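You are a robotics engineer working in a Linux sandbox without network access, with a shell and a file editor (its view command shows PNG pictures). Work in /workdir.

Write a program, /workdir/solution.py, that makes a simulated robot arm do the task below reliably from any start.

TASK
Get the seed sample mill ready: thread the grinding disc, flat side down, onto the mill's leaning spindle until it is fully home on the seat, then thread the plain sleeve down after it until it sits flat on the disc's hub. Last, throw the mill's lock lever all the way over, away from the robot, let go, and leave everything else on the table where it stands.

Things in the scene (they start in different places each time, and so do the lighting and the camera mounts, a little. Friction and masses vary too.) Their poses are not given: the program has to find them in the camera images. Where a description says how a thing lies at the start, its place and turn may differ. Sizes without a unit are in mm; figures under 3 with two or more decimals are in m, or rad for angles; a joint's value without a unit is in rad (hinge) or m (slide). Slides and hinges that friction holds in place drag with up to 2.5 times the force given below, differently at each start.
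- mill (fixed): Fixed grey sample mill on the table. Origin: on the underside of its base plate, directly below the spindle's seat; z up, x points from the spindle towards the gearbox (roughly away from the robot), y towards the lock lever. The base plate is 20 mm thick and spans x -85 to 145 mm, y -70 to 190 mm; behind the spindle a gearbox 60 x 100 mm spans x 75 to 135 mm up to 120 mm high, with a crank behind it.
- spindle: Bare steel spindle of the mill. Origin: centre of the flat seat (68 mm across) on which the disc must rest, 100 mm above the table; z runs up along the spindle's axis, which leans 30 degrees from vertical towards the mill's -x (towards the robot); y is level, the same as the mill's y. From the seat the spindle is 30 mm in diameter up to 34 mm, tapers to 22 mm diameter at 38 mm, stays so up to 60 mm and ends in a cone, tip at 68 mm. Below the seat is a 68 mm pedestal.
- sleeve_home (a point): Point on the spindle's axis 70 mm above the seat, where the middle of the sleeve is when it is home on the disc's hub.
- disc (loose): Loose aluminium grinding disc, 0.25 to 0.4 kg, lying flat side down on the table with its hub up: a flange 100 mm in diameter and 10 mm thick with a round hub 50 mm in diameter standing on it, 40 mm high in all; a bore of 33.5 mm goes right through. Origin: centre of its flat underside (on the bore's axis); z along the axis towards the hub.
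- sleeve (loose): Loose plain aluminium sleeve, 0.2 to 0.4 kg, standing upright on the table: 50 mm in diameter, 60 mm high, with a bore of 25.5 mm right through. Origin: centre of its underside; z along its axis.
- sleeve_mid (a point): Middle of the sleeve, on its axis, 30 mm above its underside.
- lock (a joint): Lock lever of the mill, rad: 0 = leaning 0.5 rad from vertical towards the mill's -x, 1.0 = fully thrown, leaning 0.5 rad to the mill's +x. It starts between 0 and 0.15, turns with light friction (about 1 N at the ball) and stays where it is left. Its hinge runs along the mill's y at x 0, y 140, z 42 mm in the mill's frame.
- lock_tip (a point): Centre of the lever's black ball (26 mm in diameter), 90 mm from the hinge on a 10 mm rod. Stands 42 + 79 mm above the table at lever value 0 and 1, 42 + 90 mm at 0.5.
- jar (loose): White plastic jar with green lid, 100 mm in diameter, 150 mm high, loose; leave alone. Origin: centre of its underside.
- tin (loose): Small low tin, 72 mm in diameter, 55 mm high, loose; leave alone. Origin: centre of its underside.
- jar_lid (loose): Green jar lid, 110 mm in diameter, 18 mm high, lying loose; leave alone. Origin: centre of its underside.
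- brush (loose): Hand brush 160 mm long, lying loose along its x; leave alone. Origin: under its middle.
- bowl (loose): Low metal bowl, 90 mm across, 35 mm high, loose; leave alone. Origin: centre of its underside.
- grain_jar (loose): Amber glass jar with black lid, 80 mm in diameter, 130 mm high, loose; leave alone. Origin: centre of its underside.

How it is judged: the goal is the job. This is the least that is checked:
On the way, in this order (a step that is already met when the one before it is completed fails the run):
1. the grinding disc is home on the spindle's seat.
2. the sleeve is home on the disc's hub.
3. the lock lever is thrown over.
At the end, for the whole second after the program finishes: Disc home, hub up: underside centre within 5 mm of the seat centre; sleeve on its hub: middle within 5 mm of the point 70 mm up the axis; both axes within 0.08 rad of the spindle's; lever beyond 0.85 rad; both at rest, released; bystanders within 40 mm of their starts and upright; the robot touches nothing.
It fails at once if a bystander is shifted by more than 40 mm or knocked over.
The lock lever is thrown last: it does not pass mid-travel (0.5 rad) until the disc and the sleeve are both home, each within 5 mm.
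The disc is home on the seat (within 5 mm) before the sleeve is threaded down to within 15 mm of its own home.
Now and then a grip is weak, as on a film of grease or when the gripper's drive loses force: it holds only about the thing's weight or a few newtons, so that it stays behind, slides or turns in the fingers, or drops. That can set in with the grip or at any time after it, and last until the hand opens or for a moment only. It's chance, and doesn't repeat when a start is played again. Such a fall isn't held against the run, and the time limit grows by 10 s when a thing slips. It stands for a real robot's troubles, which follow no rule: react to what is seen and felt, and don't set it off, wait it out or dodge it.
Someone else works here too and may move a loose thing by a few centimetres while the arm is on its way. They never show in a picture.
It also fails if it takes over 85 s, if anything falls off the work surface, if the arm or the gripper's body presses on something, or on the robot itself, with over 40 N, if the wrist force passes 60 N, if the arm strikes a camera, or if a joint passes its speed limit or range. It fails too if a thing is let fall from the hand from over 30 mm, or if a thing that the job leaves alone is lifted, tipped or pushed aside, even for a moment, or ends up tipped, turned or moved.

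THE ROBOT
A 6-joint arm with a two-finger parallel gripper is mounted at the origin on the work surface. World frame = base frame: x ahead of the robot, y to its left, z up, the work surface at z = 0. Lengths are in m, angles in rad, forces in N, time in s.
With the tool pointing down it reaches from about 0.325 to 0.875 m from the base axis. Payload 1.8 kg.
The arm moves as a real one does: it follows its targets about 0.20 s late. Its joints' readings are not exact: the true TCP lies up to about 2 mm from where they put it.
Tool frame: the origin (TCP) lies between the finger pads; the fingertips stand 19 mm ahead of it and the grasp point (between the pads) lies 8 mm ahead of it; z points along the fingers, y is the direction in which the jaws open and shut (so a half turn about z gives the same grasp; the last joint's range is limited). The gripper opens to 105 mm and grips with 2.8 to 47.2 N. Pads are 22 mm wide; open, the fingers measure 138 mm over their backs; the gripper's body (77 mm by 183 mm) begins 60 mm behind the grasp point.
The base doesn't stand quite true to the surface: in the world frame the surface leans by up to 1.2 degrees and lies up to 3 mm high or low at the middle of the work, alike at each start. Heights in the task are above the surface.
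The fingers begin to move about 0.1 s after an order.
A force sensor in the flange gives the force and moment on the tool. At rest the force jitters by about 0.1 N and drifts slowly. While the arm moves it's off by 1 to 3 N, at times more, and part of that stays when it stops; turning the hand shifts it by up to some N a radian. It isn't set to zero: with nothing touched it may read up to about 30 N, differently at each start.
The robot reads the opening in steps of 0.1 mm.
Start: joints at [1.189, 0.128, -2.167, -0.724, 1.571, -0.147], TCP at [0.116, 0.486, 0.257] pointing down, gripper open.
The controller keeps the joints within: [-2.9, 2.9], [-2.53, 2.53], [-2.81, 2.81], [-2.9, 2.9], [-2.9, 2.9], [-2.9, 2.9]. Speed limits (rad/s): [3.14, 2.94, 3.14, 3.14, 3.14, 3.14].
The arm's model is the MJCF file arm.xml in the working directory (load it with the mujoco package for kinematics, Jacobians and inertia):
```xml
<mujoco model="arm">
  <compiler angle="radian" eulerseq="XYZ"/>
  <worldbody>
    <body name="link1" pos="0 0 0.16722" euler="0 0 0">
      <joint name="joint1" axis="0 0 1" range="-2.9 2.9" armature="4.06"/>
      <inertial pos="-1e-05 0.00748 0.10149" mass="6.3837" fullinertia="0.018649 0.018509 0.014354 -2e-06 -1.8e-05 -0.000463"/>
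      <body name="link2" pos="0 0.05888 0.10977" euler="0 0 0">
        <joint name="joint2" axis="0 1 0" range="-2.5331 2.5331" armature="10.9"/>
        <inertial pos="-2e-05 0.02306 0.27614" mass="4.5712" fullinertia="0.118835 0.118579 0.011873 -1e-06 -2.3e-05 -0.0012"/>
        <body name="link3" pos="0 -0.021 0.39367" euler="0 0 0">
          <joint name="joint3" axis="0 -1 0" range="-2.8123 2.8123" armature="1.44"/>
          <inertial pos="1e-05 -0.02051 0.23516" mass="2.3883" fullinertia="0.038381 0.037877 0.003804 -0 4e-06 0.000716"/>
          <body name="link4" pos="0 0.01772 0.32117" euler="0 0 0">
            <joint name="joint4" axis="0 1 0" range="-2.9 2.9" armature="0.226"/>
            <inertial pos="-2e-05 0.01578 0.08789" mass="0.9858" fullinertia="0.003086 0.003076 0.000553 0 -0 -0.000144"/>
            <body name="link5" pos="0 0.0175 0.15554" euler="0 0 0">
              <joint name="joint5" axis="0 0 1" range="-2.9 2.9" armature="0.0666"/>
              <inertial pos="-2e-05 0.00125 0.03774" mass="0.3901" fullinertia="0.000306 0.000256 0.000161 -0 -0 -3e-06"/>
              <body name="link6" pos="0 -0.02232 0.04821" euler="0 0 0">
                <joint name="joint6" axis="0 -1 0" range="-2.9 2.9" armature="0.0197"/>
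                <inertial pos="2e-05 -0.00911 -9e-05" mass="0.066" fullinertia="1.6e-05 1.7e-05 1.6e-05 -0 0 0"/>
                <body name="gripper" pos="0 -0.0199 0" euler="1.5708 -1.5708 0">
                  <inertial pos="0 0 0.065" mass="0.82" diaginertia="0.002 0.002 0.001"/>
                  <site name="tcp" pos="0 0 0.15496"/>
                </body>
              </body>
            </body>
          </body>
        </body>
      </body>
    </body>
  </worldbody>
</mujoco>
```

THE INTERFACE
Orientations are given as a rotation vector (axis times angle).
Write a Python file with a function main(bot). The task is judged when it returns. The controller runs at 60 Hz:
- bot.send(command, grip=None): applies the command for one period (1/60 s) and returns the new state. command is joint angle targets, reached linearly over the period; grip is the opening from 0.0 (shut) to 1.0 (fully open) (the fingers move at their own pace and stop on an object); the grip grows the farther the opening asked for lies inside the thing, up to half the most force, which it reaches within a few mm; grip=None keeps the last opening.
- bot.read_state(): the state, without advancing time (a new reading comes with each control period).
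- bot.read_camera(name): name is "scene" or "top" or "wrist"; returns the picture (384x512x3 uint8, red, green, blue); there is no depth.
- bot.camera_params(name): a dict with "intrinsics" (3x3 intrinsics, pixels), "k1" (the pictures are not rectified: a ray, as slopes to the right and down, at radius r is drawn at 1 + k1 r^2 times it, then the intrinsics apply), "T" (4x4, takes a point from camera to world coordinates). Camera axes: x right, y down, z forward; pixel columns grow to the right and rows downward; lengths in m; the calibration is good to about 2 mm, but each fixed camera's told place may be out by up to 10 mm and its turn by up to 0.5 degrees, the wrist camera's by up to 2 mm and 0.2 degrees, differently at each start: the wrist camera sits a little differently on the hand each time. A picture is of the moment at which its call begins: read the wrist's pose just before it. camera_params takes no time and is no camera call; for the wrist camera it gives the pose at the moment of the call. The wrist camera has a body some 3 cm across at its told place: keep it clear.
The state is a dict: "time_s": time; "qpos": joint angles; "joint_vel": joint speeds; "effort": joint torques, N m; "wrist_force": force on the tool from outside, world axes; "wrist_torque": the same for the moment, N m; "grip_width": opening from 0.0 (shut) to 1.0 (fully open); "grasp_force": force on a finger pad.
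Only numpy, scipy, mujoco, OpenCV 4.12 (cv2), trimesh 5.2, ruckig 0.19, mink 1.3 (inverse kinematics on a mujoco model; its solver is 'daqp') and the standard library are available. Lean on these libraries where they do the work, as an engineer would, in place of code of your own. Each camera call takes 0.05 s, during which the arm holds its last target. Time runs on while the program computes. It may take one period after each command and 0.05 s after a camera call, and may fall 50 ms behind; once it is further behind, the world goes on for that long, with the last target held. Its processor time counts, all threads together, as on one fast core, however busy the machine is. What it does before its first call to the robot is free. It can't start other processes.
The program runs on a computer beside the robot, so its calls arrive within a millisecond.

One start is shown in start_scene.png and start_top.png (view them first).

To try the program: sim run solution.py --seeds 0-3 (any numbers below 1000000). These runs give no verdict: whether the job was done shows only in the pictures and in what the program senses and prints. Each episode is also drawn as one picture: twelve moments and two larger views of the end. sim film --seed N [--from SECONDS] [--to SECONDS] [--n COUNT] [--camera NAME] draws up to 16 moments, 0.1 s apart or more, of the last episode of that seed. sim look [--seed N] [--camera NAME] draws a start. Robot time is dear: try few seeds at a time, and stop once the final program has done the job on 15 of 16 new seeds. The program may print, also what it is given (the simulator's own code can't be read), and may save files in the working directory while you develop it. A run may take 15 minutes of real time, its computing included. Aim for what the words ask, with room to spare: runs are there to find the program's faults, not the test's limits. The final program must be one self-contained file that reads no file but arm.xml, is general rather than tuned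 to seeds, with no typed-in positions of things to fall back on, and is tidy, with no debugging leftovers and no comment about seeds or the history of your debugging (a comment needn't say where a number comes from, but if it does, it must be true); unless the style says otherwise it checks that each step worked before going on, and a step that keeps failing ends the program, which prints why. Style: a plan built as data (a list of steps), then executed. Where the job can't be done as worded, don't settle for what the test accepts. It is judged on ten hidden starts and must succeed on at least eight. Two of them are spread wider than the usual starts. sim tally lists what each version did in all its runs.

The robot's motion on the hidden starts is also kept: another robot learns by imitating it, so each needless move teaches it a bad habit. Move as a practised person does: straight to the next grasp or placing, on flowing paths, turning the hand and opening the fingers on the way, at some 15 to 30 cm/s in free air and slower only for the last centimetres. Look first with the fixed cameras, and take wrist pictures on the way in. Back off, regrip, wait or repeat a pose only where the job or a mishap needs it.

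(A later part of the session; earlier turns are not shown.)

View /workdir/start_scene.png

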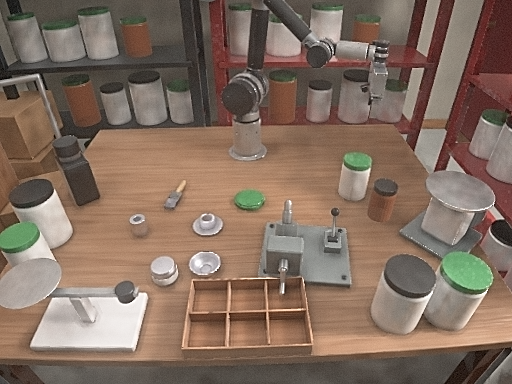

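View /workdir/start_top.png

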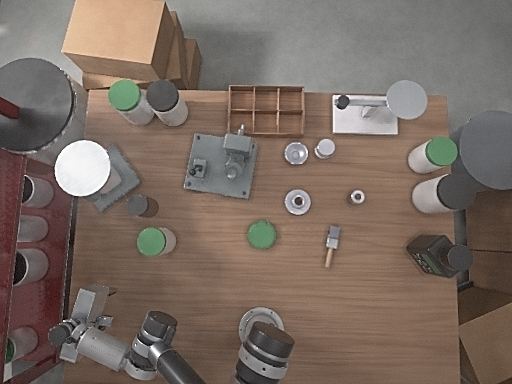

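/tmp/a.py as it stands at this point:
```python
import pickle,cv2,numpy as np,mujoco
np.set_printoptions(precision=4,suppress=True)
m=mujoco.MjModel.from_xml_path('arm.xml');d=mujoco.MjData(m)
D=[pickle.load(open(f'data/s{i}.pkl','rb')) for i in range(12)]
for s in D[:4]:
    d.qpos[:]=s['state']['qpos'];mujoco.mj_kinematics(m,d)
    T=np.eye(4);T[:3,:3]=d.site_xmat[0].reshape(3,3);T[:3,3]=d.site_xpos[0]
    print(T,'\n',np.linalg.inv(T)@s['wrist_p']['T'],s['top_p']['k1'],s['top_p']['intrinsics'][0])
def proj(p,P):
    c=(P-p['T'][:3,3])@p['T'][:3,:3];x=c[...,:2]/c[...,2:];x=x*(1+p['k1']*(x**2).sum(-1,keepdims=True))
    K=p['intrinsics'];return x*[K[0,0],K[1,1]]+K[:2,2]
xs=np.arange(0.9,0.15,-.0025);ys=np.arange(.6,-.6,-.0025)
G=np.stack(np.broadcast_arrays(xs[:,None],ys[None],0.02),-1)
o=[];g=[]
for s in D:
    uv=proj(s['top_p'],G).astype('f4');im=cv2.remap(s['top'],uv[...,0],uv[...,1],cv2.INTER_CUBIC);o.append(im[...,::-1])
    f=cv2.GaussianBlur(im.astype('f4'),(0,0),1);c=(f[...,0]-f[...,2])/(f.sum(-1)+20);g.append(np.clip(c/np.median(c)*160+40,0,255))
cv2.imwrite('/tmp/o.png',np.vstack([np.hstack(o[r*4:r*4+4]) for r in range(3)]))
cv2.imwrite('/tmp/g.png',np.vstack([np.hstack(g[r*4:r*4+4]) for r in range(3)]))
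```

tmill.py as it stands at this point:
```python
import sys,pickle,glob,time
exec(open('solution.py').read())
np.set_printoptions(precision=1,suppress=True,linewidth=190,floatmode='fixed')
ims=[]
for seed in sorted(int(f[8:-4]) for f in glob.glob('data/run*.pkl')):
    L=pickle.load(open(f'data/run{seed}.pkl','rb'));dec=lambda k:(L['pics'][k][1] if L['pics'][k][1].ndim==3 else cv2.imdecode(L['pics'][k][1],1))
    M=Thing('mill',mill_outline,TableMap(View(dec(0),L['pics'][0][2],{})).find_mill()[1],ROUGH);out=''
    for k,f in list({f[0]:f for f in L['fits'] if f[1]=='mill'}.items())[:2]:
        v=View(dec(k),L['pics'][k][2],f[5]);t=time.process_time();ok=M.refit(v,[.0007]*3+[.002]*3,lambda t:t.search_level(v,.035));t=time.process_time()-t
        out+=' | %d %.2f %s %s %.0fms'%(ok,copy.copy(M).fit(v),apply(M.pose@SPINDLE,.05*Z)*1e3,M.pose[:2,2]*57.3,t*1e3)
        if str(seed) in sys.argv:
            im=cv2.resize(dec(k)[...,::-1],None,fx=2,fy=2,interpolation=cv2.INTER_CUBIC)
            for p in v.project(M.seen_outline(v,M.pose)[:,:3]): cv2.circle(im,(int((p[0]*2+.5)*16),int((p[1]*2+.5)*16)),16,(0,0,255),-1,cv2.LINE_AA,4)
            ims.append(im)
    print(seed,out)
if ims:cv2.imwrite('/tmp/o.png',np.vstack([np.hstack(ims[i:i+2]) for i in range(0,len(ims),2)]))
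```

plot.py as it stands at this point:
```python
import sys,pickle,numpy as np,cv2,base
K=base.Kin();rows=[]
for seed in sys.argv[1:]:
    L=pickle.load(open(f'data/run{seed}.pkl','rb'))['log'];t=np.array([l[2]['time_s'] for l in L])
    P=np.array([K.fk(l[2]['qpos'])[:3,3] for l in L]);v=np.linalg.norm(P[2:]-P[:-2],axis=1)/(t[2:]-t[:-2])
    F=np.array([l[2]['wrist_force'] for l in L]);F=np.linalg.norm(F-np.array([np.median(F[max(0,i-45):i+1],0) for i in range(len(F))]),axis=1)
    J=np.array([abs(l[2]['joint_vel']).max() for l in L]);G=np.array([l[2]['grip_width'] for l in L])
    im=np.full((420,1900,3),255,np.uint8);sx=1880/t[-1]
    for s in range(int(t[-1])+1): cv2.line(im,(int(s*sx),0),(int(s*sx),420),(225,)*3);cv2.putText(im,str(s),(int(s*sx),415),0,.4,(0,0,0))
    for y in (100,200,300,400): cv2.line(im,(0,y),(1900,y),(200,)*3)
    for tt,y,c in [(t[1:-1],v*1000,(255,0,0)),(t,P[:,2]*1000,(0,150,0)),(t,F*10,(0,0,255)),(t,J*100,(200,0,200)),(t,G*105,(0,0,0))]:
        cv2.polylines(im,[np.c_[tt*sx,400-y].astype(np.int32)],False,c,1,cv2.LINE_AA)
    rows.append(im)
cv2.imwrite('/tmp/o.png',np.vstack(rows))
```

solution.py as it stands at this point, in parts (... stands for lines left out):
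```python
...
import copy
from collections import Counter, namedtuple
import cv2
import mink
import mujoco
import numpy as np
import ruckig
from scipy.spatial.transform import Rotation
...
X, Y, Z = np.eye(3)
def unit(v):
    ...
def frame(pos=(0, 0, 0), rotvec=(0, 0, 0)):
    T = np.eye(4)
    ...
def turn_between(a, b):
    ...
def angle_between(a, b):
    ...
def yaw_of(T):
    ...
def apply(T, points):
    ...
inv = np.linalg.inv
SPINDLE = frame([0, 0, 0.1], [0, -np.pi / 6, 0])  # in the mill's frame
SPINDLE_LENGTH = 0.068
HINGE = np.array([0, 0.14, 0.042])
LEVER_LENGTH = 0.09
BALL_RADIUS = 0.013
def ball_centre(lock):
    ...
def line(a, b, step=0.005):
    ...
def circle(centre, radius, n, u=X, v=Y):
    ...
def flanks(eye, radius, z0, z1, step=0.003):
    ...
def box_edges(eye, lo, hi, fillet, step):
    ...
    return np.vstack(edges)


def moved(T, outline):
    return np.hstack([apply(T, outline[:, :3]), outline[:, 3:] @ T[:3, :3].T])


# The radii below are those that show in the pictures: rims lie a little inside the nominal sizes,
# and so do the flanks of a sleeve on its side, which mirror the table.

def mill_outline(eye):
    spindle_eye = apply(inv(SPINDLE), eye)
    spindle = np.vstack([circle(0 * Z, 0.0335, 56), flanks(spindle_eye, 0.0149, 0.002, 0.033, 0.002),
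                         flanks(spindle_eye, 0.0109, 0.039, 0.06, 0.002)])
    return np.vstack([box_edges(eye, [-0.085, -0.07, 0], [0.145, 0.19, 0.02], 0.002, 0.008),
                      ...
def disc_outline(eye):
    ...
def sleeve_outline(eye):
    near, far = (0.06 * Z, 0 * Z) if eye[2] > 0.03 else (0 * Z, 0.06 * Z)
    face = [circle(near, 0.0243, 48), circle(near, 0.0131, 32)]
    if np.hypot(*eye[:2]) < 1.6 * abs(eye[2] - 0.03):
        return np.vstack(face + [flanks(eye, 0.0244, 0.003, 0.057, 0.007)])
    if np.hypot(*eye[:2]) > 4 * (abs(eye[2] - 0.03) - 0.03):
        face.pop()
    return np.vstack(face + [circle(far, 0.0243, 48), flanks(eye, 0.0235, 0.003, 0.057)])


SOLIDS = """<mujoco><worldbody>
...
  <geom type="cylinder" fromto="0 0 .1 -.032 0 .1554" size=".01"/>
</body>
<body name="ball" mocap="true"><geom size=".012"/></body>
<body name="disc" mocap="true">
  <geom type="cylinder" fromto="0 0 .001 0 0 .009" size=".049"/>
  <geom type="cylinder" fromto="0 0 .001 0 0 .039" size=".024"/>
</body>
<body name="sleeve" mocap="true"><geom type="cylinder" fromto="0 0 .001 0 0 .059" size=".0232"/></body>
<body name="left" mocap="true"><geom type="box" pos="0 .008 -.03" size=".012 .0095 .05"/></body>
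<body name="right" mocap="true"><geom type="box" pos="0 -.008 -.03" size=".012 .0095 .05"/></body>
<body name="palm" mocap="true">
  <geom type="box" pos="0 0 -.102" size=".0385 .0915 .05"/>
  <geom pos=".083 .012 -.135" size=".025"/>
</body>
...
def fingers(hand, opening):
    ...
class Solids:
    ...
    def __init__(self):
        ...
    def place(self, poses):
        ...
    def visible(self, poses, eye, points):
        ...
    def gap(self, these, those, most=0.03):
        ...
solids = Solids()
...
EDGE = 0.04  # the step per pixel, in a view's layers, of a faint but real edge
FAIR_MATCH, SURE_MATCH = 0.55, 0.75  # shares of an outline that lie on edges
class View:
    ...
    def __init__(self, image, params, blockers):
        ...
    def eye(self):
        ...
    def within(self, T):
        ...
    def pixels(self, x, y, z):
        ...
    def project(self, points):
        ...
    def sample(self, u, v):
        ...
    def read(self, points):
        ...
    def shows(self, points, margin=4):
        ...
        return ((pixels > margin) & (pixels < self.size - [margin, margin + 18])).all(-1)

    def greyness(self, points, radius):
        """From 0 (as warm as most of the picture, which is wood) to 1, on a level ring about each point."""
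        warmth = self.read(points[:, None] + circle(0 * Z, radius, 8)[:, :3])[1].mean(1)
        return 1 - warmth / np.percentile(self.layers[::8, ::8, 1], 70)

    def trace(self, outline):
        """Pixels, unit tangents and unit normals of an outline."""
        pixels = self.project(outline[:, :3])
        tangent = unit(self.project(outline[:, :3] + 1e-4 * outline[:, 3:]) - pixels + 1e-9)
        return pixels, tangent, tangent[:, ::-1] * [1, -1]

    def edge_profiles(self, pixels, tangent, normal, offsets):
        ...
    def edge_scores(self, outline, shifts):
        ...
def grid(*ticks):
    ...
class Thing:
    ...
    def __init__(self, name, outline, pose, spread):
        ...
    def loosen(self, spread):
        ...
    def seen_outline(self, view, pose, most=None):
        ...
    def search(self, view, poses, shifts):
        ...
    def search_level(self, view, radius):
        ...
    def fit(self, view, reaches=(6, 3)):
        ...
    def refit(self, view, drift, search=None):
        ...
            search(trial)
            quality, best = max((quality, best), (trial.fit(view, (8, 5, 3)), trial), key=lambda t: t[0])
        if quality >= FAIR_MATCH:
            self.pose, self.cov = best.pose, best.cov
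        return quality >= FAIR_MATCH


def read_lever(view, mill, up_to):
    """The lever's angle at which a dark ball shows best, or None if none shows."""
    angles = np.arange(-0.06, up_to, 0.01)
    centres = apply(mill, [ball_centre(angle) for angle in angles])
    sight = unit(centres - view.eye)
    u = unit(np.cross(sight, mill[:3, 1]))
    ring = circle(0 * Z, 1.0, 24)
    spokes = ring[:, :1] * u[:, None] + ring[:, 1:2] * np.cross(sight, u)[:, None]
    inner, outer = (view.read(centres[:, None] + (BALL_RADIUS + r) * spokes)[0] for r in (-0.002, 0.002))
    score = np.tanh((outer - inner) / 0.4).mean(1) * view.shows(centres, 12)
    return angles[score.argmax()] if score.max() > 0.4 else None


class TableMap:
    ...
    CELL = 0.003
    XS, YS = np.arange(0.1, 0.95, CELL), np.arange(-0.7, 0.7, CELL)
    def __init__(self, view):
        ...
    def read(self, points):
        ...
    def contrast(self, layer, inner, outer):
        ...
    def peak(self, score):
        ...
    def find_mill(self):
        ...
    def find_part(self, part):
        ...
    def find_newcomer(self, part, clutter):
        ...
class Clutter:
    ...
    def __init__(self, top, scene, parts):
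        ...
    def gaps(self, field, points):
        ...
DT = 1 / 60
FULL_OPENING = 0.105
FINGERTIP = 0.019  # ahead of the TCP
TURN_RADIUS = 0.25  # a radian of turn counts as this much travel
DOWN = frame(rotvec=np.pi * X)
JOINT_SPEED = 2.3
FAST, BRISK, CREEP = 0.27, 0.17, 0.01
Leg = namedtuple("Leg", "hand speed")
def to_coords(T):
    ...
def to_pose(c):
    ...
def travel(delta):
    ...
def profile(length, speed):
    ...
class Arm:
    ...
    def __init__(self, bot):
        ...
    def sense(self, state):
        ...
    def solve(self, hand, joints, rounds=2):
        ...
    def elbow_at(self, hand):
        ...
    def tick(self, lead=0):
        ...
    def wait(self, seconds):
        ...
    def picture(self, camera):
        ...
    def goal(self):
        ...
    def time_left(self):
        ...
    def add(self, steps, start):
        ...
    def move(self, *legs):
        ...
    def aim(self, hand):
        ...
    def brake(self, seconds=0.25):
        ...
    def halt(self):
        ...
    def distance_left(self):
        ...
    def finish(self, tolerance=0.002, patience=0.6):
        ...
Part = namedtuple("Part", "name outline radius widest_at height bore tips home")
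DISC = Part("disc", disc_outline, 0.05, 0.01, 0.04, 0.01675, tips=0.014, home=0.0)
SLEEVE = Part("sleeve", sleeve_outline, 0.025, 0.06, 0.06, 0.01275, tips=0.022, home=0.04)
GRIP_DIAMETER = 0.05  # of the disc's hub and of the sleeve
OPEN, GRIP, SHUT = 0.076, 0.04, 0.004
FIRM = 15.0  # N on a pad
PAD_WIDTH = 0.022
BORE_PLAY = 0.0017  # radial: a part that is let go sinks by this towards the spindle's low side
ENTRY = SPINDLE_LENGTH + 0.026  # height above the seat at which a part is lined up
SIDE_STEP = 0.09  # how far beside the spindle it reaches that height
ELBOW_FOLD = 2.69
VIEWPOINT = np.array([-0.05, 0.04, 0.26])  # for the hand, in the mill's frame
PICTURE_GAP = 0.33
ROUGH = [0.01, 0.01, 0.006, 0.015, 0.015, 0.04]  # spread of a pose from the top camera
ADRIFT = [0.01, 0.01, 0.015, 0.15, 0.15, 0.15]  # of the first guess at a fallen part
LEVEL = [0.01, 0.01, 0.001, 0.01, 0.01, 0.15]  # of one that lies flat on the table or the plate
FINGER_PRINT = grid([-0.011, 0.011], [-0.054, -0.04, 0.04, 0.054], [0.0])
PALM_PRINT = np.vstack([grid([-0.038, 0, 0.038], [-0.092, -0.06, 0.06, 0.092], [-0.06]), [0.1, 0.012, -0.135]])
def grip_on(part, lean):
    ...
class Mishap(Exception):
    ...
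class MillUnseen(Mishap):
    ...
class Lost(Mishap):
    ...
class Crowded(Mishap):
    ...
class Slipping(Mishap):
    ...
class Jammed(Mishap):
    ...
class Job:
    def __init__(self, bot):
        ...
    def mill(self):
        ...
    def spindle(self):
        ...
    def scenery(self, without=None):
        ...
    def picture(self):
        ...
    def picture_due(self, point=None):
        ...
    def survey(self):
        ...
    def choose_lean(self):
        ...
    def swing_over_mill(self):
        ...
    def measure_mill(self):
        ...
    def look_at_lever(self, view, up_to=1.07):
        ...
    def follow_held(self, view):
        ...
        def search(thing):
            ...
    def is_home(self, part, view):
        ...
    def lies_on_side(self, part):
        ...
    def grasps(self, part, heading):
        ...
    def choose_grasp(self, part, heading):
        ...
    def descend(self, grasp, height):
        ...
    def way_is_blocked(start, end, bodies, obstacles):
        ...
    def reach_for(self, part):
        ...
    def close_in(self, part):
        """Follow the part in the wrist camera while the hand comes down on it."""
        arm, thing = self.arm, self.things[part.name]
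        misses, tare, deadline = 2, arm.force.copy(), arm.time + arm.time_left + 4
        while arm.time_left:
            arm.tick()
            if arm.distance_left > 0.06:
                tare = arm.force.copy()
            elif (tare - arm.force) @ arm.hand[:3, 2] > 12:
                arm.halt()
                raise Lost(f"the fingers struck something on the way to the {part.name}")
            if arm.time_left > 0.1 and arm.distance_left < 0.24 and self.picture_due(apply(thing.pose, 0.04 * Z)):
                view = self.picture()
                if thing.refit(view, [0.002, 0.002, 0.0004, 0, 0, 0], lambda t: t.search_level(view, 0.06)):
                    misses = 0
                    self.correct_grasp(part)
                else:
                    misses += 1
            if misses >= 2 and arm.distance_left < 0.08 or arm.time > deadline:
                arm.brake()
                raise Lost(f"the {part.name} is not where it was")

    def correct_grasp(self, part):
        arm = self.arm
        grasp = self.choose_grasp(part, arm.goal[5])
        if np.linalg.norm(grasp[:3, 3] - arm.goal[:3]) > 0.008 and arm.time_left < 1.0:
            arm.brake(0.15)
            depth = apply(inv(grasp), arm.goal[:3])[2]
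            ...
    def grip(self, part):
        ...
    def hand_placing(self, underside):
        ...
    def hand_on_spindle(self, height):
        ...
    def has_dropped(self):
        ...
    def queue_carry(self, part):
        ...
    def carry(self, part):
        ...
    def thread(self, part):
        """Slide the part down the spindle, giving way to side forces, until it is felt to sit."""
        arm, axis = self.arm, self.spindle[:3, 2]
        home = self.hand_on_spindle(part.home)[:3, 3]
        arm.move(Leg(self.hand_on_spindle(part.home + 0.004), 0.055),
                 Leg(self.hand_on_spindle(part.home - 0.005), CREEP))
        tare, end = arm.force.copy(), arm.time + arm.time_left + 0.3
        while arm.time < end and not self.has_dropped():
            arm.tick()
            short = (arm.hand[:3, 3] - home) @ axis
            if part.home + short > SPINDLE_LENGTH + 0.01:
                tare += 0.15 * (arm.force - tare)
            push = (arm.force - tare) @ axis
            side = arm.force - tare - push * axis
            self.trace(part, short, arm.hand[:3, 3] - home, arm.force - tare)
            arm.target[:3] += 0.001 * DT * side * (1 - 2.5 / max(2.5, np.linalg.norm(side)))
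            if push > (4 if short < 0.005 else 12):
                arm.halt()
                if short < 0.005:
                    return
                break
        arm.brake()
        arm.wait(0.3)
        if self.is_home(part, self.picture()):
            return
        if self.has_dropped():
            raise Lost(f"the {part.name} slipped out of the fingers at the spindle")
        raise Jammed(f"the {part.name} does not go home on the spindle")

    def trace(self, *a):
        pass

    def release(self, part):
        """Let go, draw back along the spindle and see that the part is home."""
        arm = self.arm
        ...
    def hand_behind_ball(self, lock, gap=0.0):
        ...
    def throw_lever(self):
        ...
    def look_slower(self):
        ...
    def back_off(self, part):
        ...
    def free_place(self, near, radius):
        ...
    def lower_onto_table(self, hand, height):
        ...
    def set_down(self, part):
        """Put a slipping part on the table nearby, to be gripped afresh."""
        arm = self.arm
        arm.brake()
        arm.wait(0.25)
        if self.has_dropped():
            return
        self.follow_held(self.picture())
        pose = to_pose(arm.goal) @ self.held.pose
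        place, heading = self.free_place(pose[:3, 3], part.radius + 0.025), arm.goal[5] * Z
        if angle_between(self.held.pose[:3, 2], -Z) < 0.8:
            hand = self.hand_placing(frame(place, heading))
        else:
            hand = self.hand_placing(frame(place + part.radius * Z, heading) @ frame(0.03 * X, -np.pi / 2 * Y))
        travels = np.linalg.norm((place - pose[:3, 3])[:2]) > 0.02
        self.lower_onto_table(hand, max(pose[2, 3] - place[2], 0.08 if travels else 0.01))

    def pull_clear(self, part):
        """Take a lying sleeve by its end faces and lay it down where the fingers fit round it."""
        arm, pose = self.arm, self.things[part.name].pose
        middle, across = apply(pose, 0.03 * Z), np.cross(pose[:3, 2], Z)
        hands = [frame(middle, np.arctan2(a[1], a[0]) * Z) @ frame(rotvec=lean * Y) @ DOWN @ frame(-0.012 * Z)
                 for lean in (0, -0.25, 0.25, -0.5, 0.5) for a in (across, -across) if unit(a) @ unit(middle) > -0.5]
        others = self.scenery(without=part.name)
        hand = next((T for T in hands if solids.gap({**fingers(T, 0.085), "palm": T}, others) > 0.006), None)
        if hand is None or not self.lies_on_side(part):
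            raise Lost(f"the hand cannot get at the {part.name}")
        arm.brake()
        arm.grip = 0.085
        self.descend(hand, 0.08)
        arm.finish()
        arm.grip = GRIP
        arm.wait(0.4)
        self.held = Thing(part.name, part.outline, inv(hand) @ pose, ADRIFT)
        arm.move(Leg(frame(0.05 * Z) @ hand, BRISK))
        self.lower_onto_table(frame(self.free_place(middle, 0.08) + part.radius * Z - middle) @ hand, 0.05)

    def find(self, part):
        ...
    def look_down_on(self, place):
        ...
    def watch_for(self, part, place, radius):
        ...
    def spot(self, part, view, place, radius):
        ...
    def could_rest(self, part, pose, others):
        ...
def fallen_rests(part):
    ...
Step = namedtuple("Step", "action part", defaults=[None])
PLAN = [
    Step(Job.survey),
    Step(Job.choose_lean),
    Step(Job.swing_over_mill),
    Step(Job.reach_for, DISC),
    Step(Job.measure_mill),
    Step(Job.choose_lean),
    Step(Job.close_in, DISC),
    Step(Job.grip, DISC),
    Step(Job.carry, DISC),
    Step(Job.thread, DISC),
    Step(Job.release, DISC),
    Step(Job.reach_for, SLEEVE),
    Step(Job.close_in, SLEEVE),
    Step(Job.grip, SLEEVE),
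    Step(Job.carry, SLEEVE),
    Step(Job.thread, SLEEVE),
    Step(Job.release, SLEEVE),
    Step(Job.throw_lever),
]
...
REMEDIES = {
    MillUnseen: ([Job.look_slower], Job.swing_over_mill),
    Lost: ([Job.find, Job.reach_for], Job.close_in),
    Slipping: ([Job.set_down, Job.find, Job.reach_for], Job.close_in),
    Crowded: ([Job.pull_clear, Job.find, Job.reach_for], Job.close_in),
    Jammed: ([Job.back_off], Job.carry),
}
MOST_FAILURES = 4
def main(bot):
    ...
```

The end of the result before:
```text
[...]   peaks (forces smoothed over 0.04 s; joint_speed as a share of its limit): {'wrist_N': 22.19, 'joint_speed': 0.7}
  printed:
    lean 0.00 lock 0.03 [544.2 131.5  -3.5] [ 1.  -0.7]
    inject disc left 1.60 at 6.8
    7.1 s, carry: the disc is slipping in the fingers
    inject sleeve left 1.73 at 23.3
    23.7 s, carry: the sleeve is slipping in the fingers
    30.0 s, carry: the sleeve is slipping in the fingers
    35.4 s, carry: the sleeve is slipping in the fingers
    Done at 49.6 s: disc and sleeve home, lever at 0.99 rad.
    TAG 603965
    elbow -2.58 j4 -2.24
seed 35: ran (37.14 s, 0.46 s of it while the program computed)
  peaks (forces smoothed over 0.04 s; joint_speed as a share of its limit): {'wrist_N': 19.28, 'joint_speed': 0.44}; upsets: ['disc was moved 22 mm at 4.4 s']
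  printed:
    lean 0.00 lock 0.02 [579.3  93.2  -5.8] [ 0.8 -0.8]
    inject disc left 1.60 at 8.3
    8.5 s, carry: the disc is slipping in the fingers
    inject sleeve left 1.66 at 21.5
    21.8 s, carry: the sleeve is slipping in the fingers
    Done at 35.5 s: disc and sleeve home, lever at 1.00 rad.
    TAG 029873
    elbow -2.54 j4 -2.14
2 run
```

```bash
cd /workdir; python ana.py 23 f 26 54 | grep -v mill; python ana.py 34 f 26 44 | grep -v mill;python ana.py 23 p 46 53; cp /tmp/o.png /tmp/o2.png; python ana.py 34 p 28 30.5
```

View /tmp/o2.png

View /tmp/o.png

```text
34 26.25 sleeve 0.84 [593.0 -53.1  19.4] [54.2 18.6] 
35 26.60 sleeve 0.78 [592.8 -53.3  19.3] [54.2 18.6] 
36 26.95 sleeve 0.80 [592.4 -53.4  19.3] [54.2 18.6] 
37 27.30 sleeve 0.70 [592.1 -53.4  19.3] [54.2 18.6] 
38 27.65 sleeve 0.80 [591.8 -53.3  18.9] [54.2 18.6] 
39 28.00 sleeve 0.81 [591.5 -52.9  18.6] [54.2 18.5] 
40 28.35 sleeve 0.77 [591.1 -52.9  18.7] [54.2 18.5] 
41 29.03 sleeve 0.67 [26.2  0.4 21.4] [-50.3   0.0] 
42 29.38 sleeve 0.70 [25.3  0.7 16.5] [-48.6   0.1] 
43 30.42 sleeve 0.85 [592.1 -55.9  19.1] [54.2 18.6] 
44 30.69 sleeve 0.84 [592.0 -55.8  18.6] [54.2 18.6] 
45 31.04 sleeve 0.84 [592.1 -55.9  18.2] [54.2 18.6] 
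46 31.39 sleeve 0.86 [592.4 -55.9  17.9] [54.2 18.5] 
47 31.74 sleeve 0.79 [592.0 -56.0  18.7] [54.2 18.5] 
48 32.46 sleeve 0.70 [24.1  1.3 41.1] [-54.3   0.1] 
49 32.77 sleeve 0.71 [24.4  1.5 40.1] [-54.3   0.0] 
50 35.44 sleeve 0.88 [620.4 -47.7  18.8] [54.2 18.5] 
51 35.74 sleeve 0.83 [620.3 -47.7  18.3] [54.2 18.5] 
52 36.09 sleeve 0.93 [620.6 -47.7  18.0] [54.2 18.6] 
53 36.44 sleeve 0.85 [621.2 -47.6  17.7] [54.2 18.5] 
54 42.86 sleeve 0.86 [621.8 -45.9  19.0] [54.3 18.2] 
55 43.17 sleeve 0.94 [621.8 -45.9  18.8] [54.3 18.3] 
56 43.52 sleeve 0.91 [621.8 -45.9  18.6] [54.3 18.3] 
57 43.87 sleeve 0.89 [621.6 -46.2  18.3] [54.3 18.4] 
58 44.22 sleeve 0.91 [621.3 -46.8  18.1] [54.3 18.4] 
59 44.57 sleeve 0.82 [621.6 -47.5  17.8] [54.2 18.4] 
60 44.92 sleeve 0.87 [621.9 -47.7  18.1] [54.2 18.5] 
61 45.27 sleeve 0.81 [622.2 -48.8  18.4] [54.2 18.5] 
62 45.62 sleeve 0.77 [622.2 -48.7  18.8] [54.2 18.5] 
63 46.30 sleeve 0.64 [26.0  0.3 22.1] [-49.7   0.3] 
64 46.65 sleeve 0.69 [26.2  0.3 21.9] [-49.8   0.5] 
65 47.00 sleeve 0.74 [26.6  0.2 21.8] [-50.1   0.5] 
66 47.35 sleeve 0.71 [26.8  0.1 21.5] [-50.3   0.5] 
67 47.70 sleeve 0.70 [26.8  0.0 21.5] [-50.3   0.5] 
68 48.05 sleeve 0.73 [26.6  0.1 21.8] [-49.9   0.5] 
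69 48.40 sleeve 0.71 [35.8  0.9 12.3] [-51.4   0.5] 
70 49.93 sleeve 0.54 [569.8 115.7 131.3] [-27.7  -0.0] 
71 50.77 sleeve 0.65 [35.5  1.1 11.4] [-51.5   0.5] 
72 52.23 sleeve 0.53 [569.3 116.1 130.6] [-27.9  -0.1] 
73 53.05 sleeve 0.65 [35.3  1.3 10.6] [-51.6   0.5] 
42 27.25 sleeve 0.81 [ 581.7 -176.0   18.3] [-57.3   0.7] 
43 27.64 sleeve 0.82 [ 581.7 -175.9   18.2] [-57.3   0.6] 
44 28.21 sleeve 0.79 [ 581.7 -175.5   18.1] [-57.3   0.5] 
45 28.56 sleeve 0.93 [ 581.8 -175.6   18.1] [-57.3   0.5] 
46 28.91 sleeve 0.67 [ 582.1 -175.5   18.2] [-57.3   0.4] 
47 29.26 sleeve 0.69 [ 581.3 -171.4   18.3] [-57.3   0.3] 
48 29.99 sleeve 0.70 [35.5  0.2 11.8] [-52.4   0.2] 
49 30.31 sleeve 0.70 [35.5  0.2 11.8] [-52.4   0.2] 
50 32.66 sleeve 0.85 [ 550.6 -172.0   17.9] [57.3  0.1] 
51 32.88 sleeve 0.73 [ 550.6 -171.9   17.9] [57.3  0.0] 
52 33.23 sleeve 0.72 [ 550.6 -171.9   17.9] [57.3  0.1] 
53 33.58 sleeve 0.76 [ 550.8 -172.2   17.7] [57.3  0.0] 
54 33.92 sleeve 0.75 [ 550.6 -172.4   17.8] [57.3  0.1] 
55 34.67 sleeve 0.69 [26.6 -0.3 21.8] [-50.0   0.1] 
56 35.02 sleeve 0.67 [26.5 -0.4 21.8] [-49.9   0.2] 
57 35.38 sleeve 0.76 [28.4 -0.1 30.3] [-54.4   0.1] 
58 35.69 sleeve 0.65 [27.9 -0.1 30.2] [-54.4   0.0] 
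59 38.98 sleeve 0.85 [ 566.6 -147.1   17.3] [57.3  0.2] 
60 39.26 sleeve 0.79 [ 566.7 -146.9   17.5] [57.3  0.1] 
61 39.61 sleeve 0.75 [ 567.0 -146.9   17.6] [57.3  0.2] 
62 39.96 sleeve 0.78 [ 567.2 -147.1   17.6] [57.3  0.2] 
63 40.31 sleeve 0.78 [ 567.3 -147.4   17.8] [57.3  0.3] 
64 41.08 sleeve 0.72 [26.2 -0.3 22.1] [-49.8   0.2] 
65 41.42 sleeve 0.75 [26.2 -0.3 22.0] [-49.8   0.2] 
66 41.77 sleeve 0.80 [26.2 -0.3 22.0] [-49.7   0.1] 
67 42.12 sleeve 0.72 [26.1 -0.5 22.3] [-49.7   0.1] 
68 42.48 sleeve 0.73 [26.0 -0.5 22.3] [-49.7   0.2] 
69 42.83 sleeve 0.74 [26.4 -0.6 21.8] [-49.7   0.1] 
70 43.17 sleeve 0.75 [26.4 -0.6 21.8] [-49.7   0.1]
```

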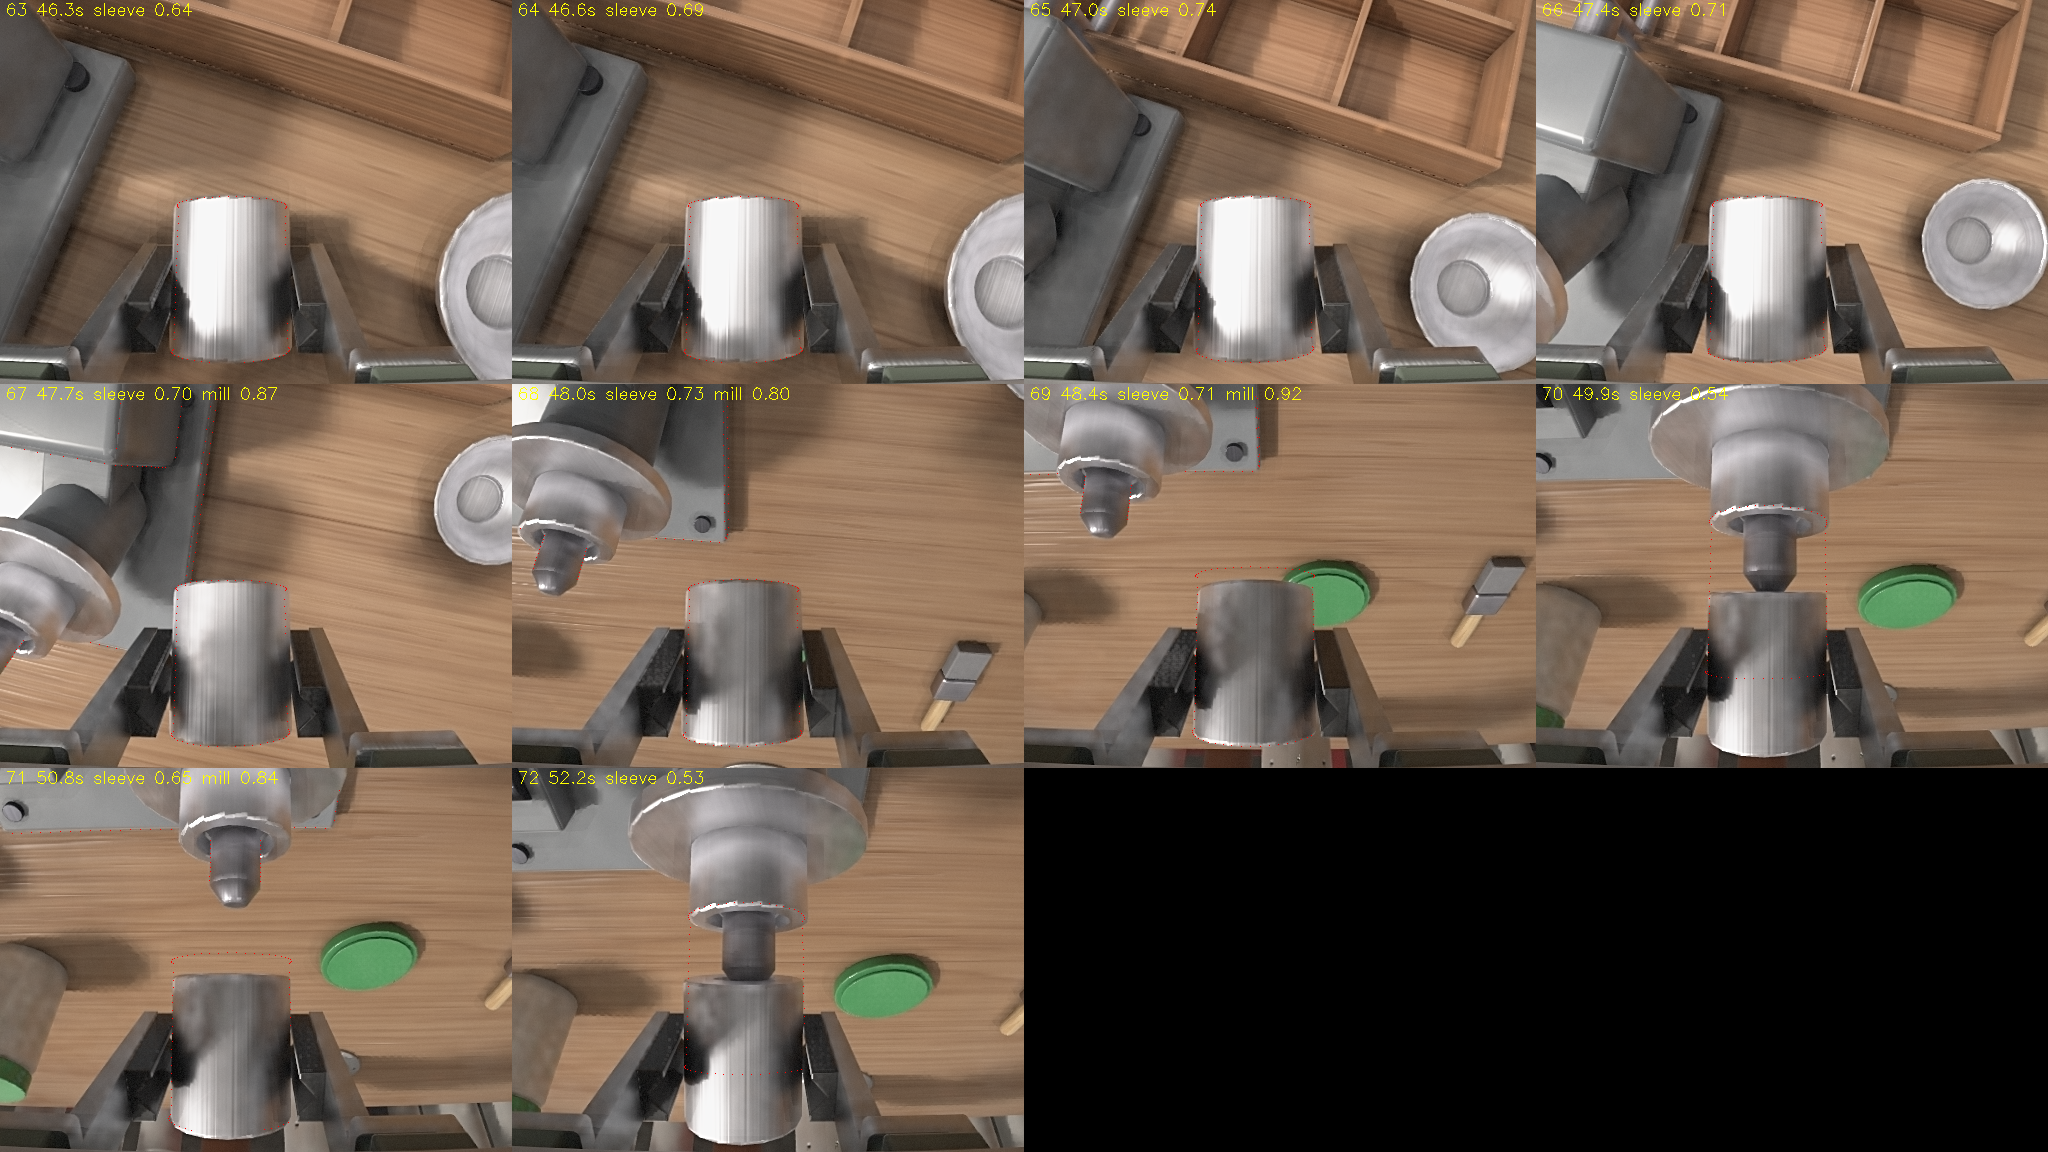

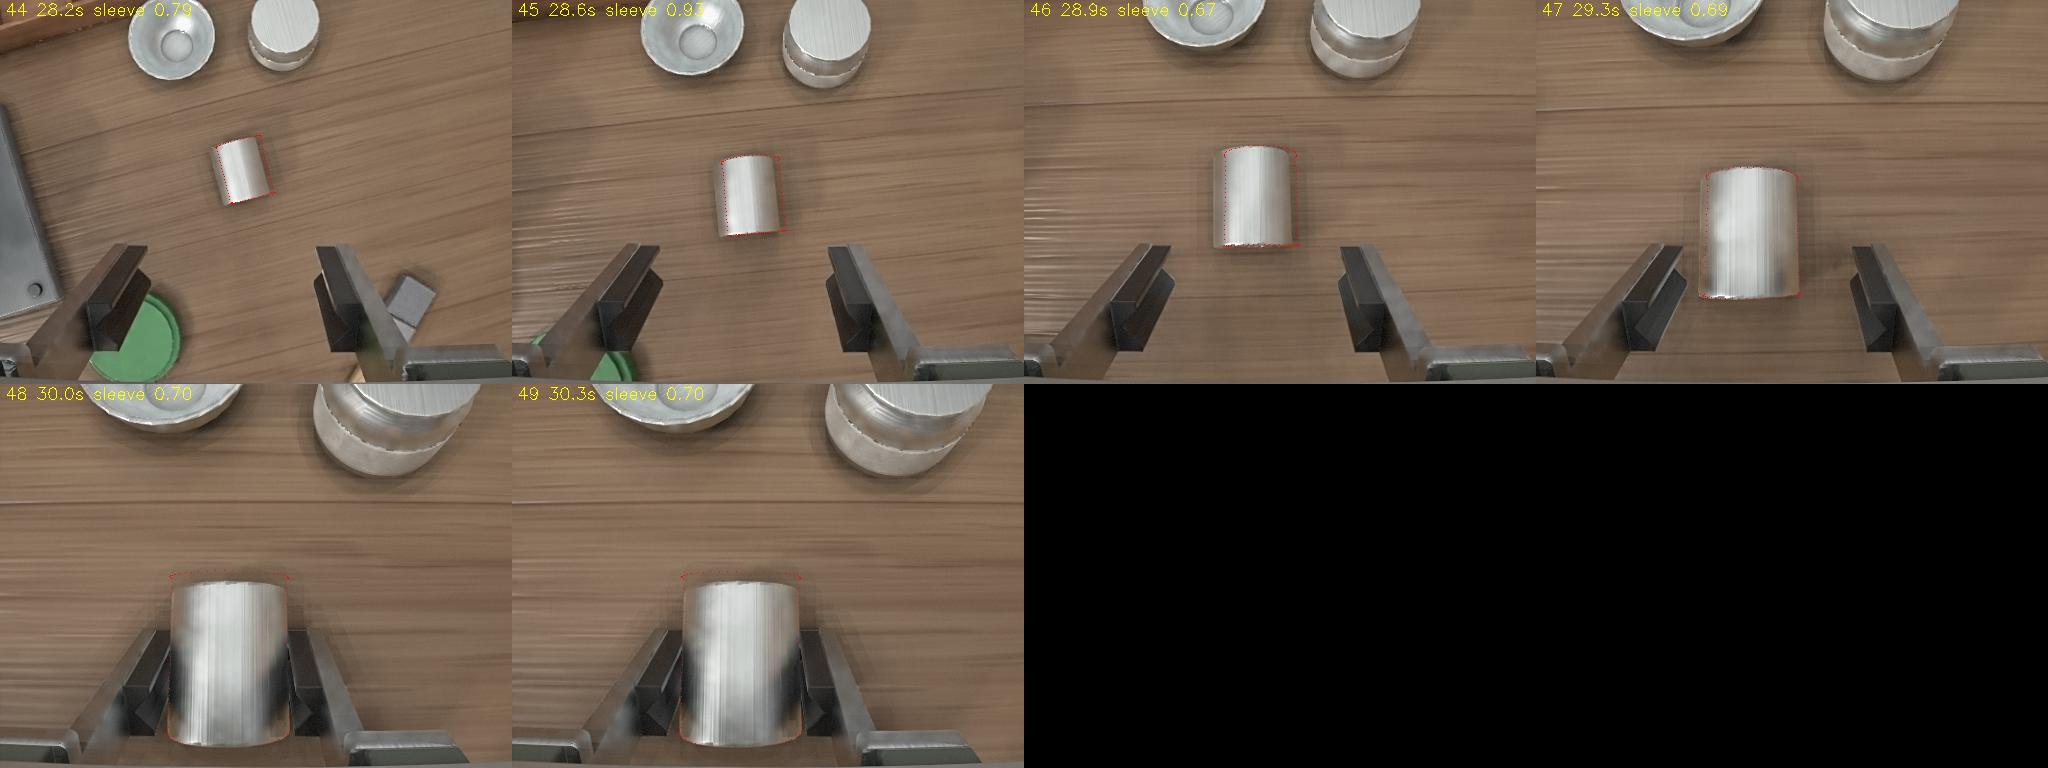

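```bash
cd /workdir; python - <<'E'
s=open('p1.py').read()
s=s.replace('flanks(eye, 0.0235, 0.003','flanks(eye, 0.0244, 0.003')
s=s.replace("# The radii below are those that show in the pictures: rims lie a little inside the nominal sizes,\n# and so do the flanks of a sleeve on its side, which mirror the table.","# The radii below are those that show in the pictures, up to 0.8 mm off the nominal ones.")
open('p1.py','w').write(s)
s=open('p2.py').read()
s=s.replace('0 0 .059" size=".0232"','0 0 .059" size=".0238"')
a=s.index("    def refit");b=s.index("def read_lever")
s=s[:a]+'''    def refit(self, view, drift, search=None, needed=FAIR_MATCH):
        """Update the pose from a view, searching if it is not plainly there. A poor match changes nothing."""
        self.loosen(drift)
        best = copy.copy(self)
        quality = best.fit(view)
        if search and quality < SURE_MATCH:
            trial = copy.copy(self)
            search(trial)
            searched = trial.fit(view, (8, 5, 3))
            if searched > quality + 0.12 or quality < needed <= searched:
                quality, best = searched, trial
        if quality >= needed:
            self.pose, self.cov = best.pose, best.cov
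        return quality >= needed


'''+s[b:]
open('p2.py','w').write(s)
s=open('p3.py').read()
a=s.index("        arm.brake()\n        arm.wait(0.3)\n        if self.is_home");b=s.index("    def trace(")
s=s[:a]+'''        arm.brake()
        arm.wait(0.3)
        if self.has_dropped():
            raise Lost(f"the {part.name} slipped out of the fingers at the spindle")
        self.follow_held(self.picture())
        if np.linalg.norm(arm.hand[:3, 3] - self.hand_on_spindle(part.home)[:3, 3]) > 0.005:
            raise Jammed(f"the {part.name} does not go home on the spindle")

'''+s[b:]
s=s.replace("self.free_place(middle, 0.08)","self.free_place(middle, 0.1)")
s=s.replace('''        place, heading = self.free_place(pose[:3, 3], part.radius + 0.025), arm.goal[5] * Z
        if angle_between(self.held.pose[:3, 2], -Z) < 0.8:
            hand = self.hand_placing(frame(place, heading))
        else:
''','''        heading = arm.goal[5] * Z
        if part is DISC or angle_between(self.held.pose[:3, 2], -Z) < 0.8:
            place = self.free_place(pose[:3, 3], part.radius + 0.025)
            hand = self.hand_placing(frame(place, heading))
        else:
            place = self.free_place(pose[:3, 3], 0.1)
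''')
open('p3.py','w').write(s)
E
cat p1.py p2.py p3.py > solution.py
python - <<'E'
import pickle,glob
exec(open('solution.py').read())
for seed in sorted(int(f[8:-4]) for f in glob.glob('data/run*.pkl')):
    L=pickle.load(open(f'data/run{seed}.pkl','rb'));dec=lambda k:(L['pics'][k][1] if L['pics'][k][1].ndim==3 else cv2.imdecode(L['pics'][k][1],1))
    o=[];seen=set();M=None
    for k,n,q,P,T,b in L['fits']:
        if n=='mill' and q>.55: M=P
        if M is None or n=='mill' or k in seen: continue
        part={'disc':DISC,'sleeve':SLEEVE}[n];home=M@SPINDLE@frame([-BORE_PLAY,0,part.home])
        if np.linalg.norm(P[:3,3]-home[:3,3])<.008:
            seen.add(k);v=View(dec(k),L['pics'][k][2],b);t=Thing(n,part.outline,home,[.0015,.0015,.003]+[.015]*3);q=t.fit(v)
            o.append('%s%.2f'%(n[0],q)+('(%.1f)'%(1e3*np.linalg.norm(apply(inv(M@SPINDLE),t.pose[:3,3])-part.home*Z)) if q>.5 else ''))
    print(seed,*o)
E
```

```text
0 d0.88(1.5) s0.88(1.2)
1 d0.85(3.4) s0.73(3.9)
2 d0.92(2.0) s0.94(2.1)
3 d0.88(2.1) s0.98(1.6)
4 d0.91(2.0) s0.93(1.6)
5 d0.78(2.5)
6 d0.89(2.7) s0.86(1.8)
7 d0.92(1.6) s0.88(1.2)
20 d0.07 d0.94(2.5) s0.88(1.9)
21 d0.79(1.9) s0.26 s0.28 s0.00 s1.00(1.2)
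22 d0.92(2.1) s0.27 s0.22 s0.00 s0.91(1.6)
23 d0.87(2.2) s0.20 s0.23 s0.00 s0.00 s0.00 s0.00 s0.48 s0.48 s0.51(1.6) s0.52(1.7)
30 d0.75(4.6) s0.78(3.2)
31 d0.29 d0.93(1.1) s0.25 s0.92(1.3)
32 d0.18 d0.92(3.7) s0.55(3.3)
33 d0.23 d0.23 d0.22 d0.35 d0.35 d0.20 d0.37 d0.36 d0.24 d0.38 d0.31 d0.24 d0.37
34 d0.00 d0.90(2.2) s0.00 s0.00 s0.00 s0.00 s0.00 s0.92(1.9)
35 d0.00 d0.79(2.1) s0.00 s0.85(1.7)
```

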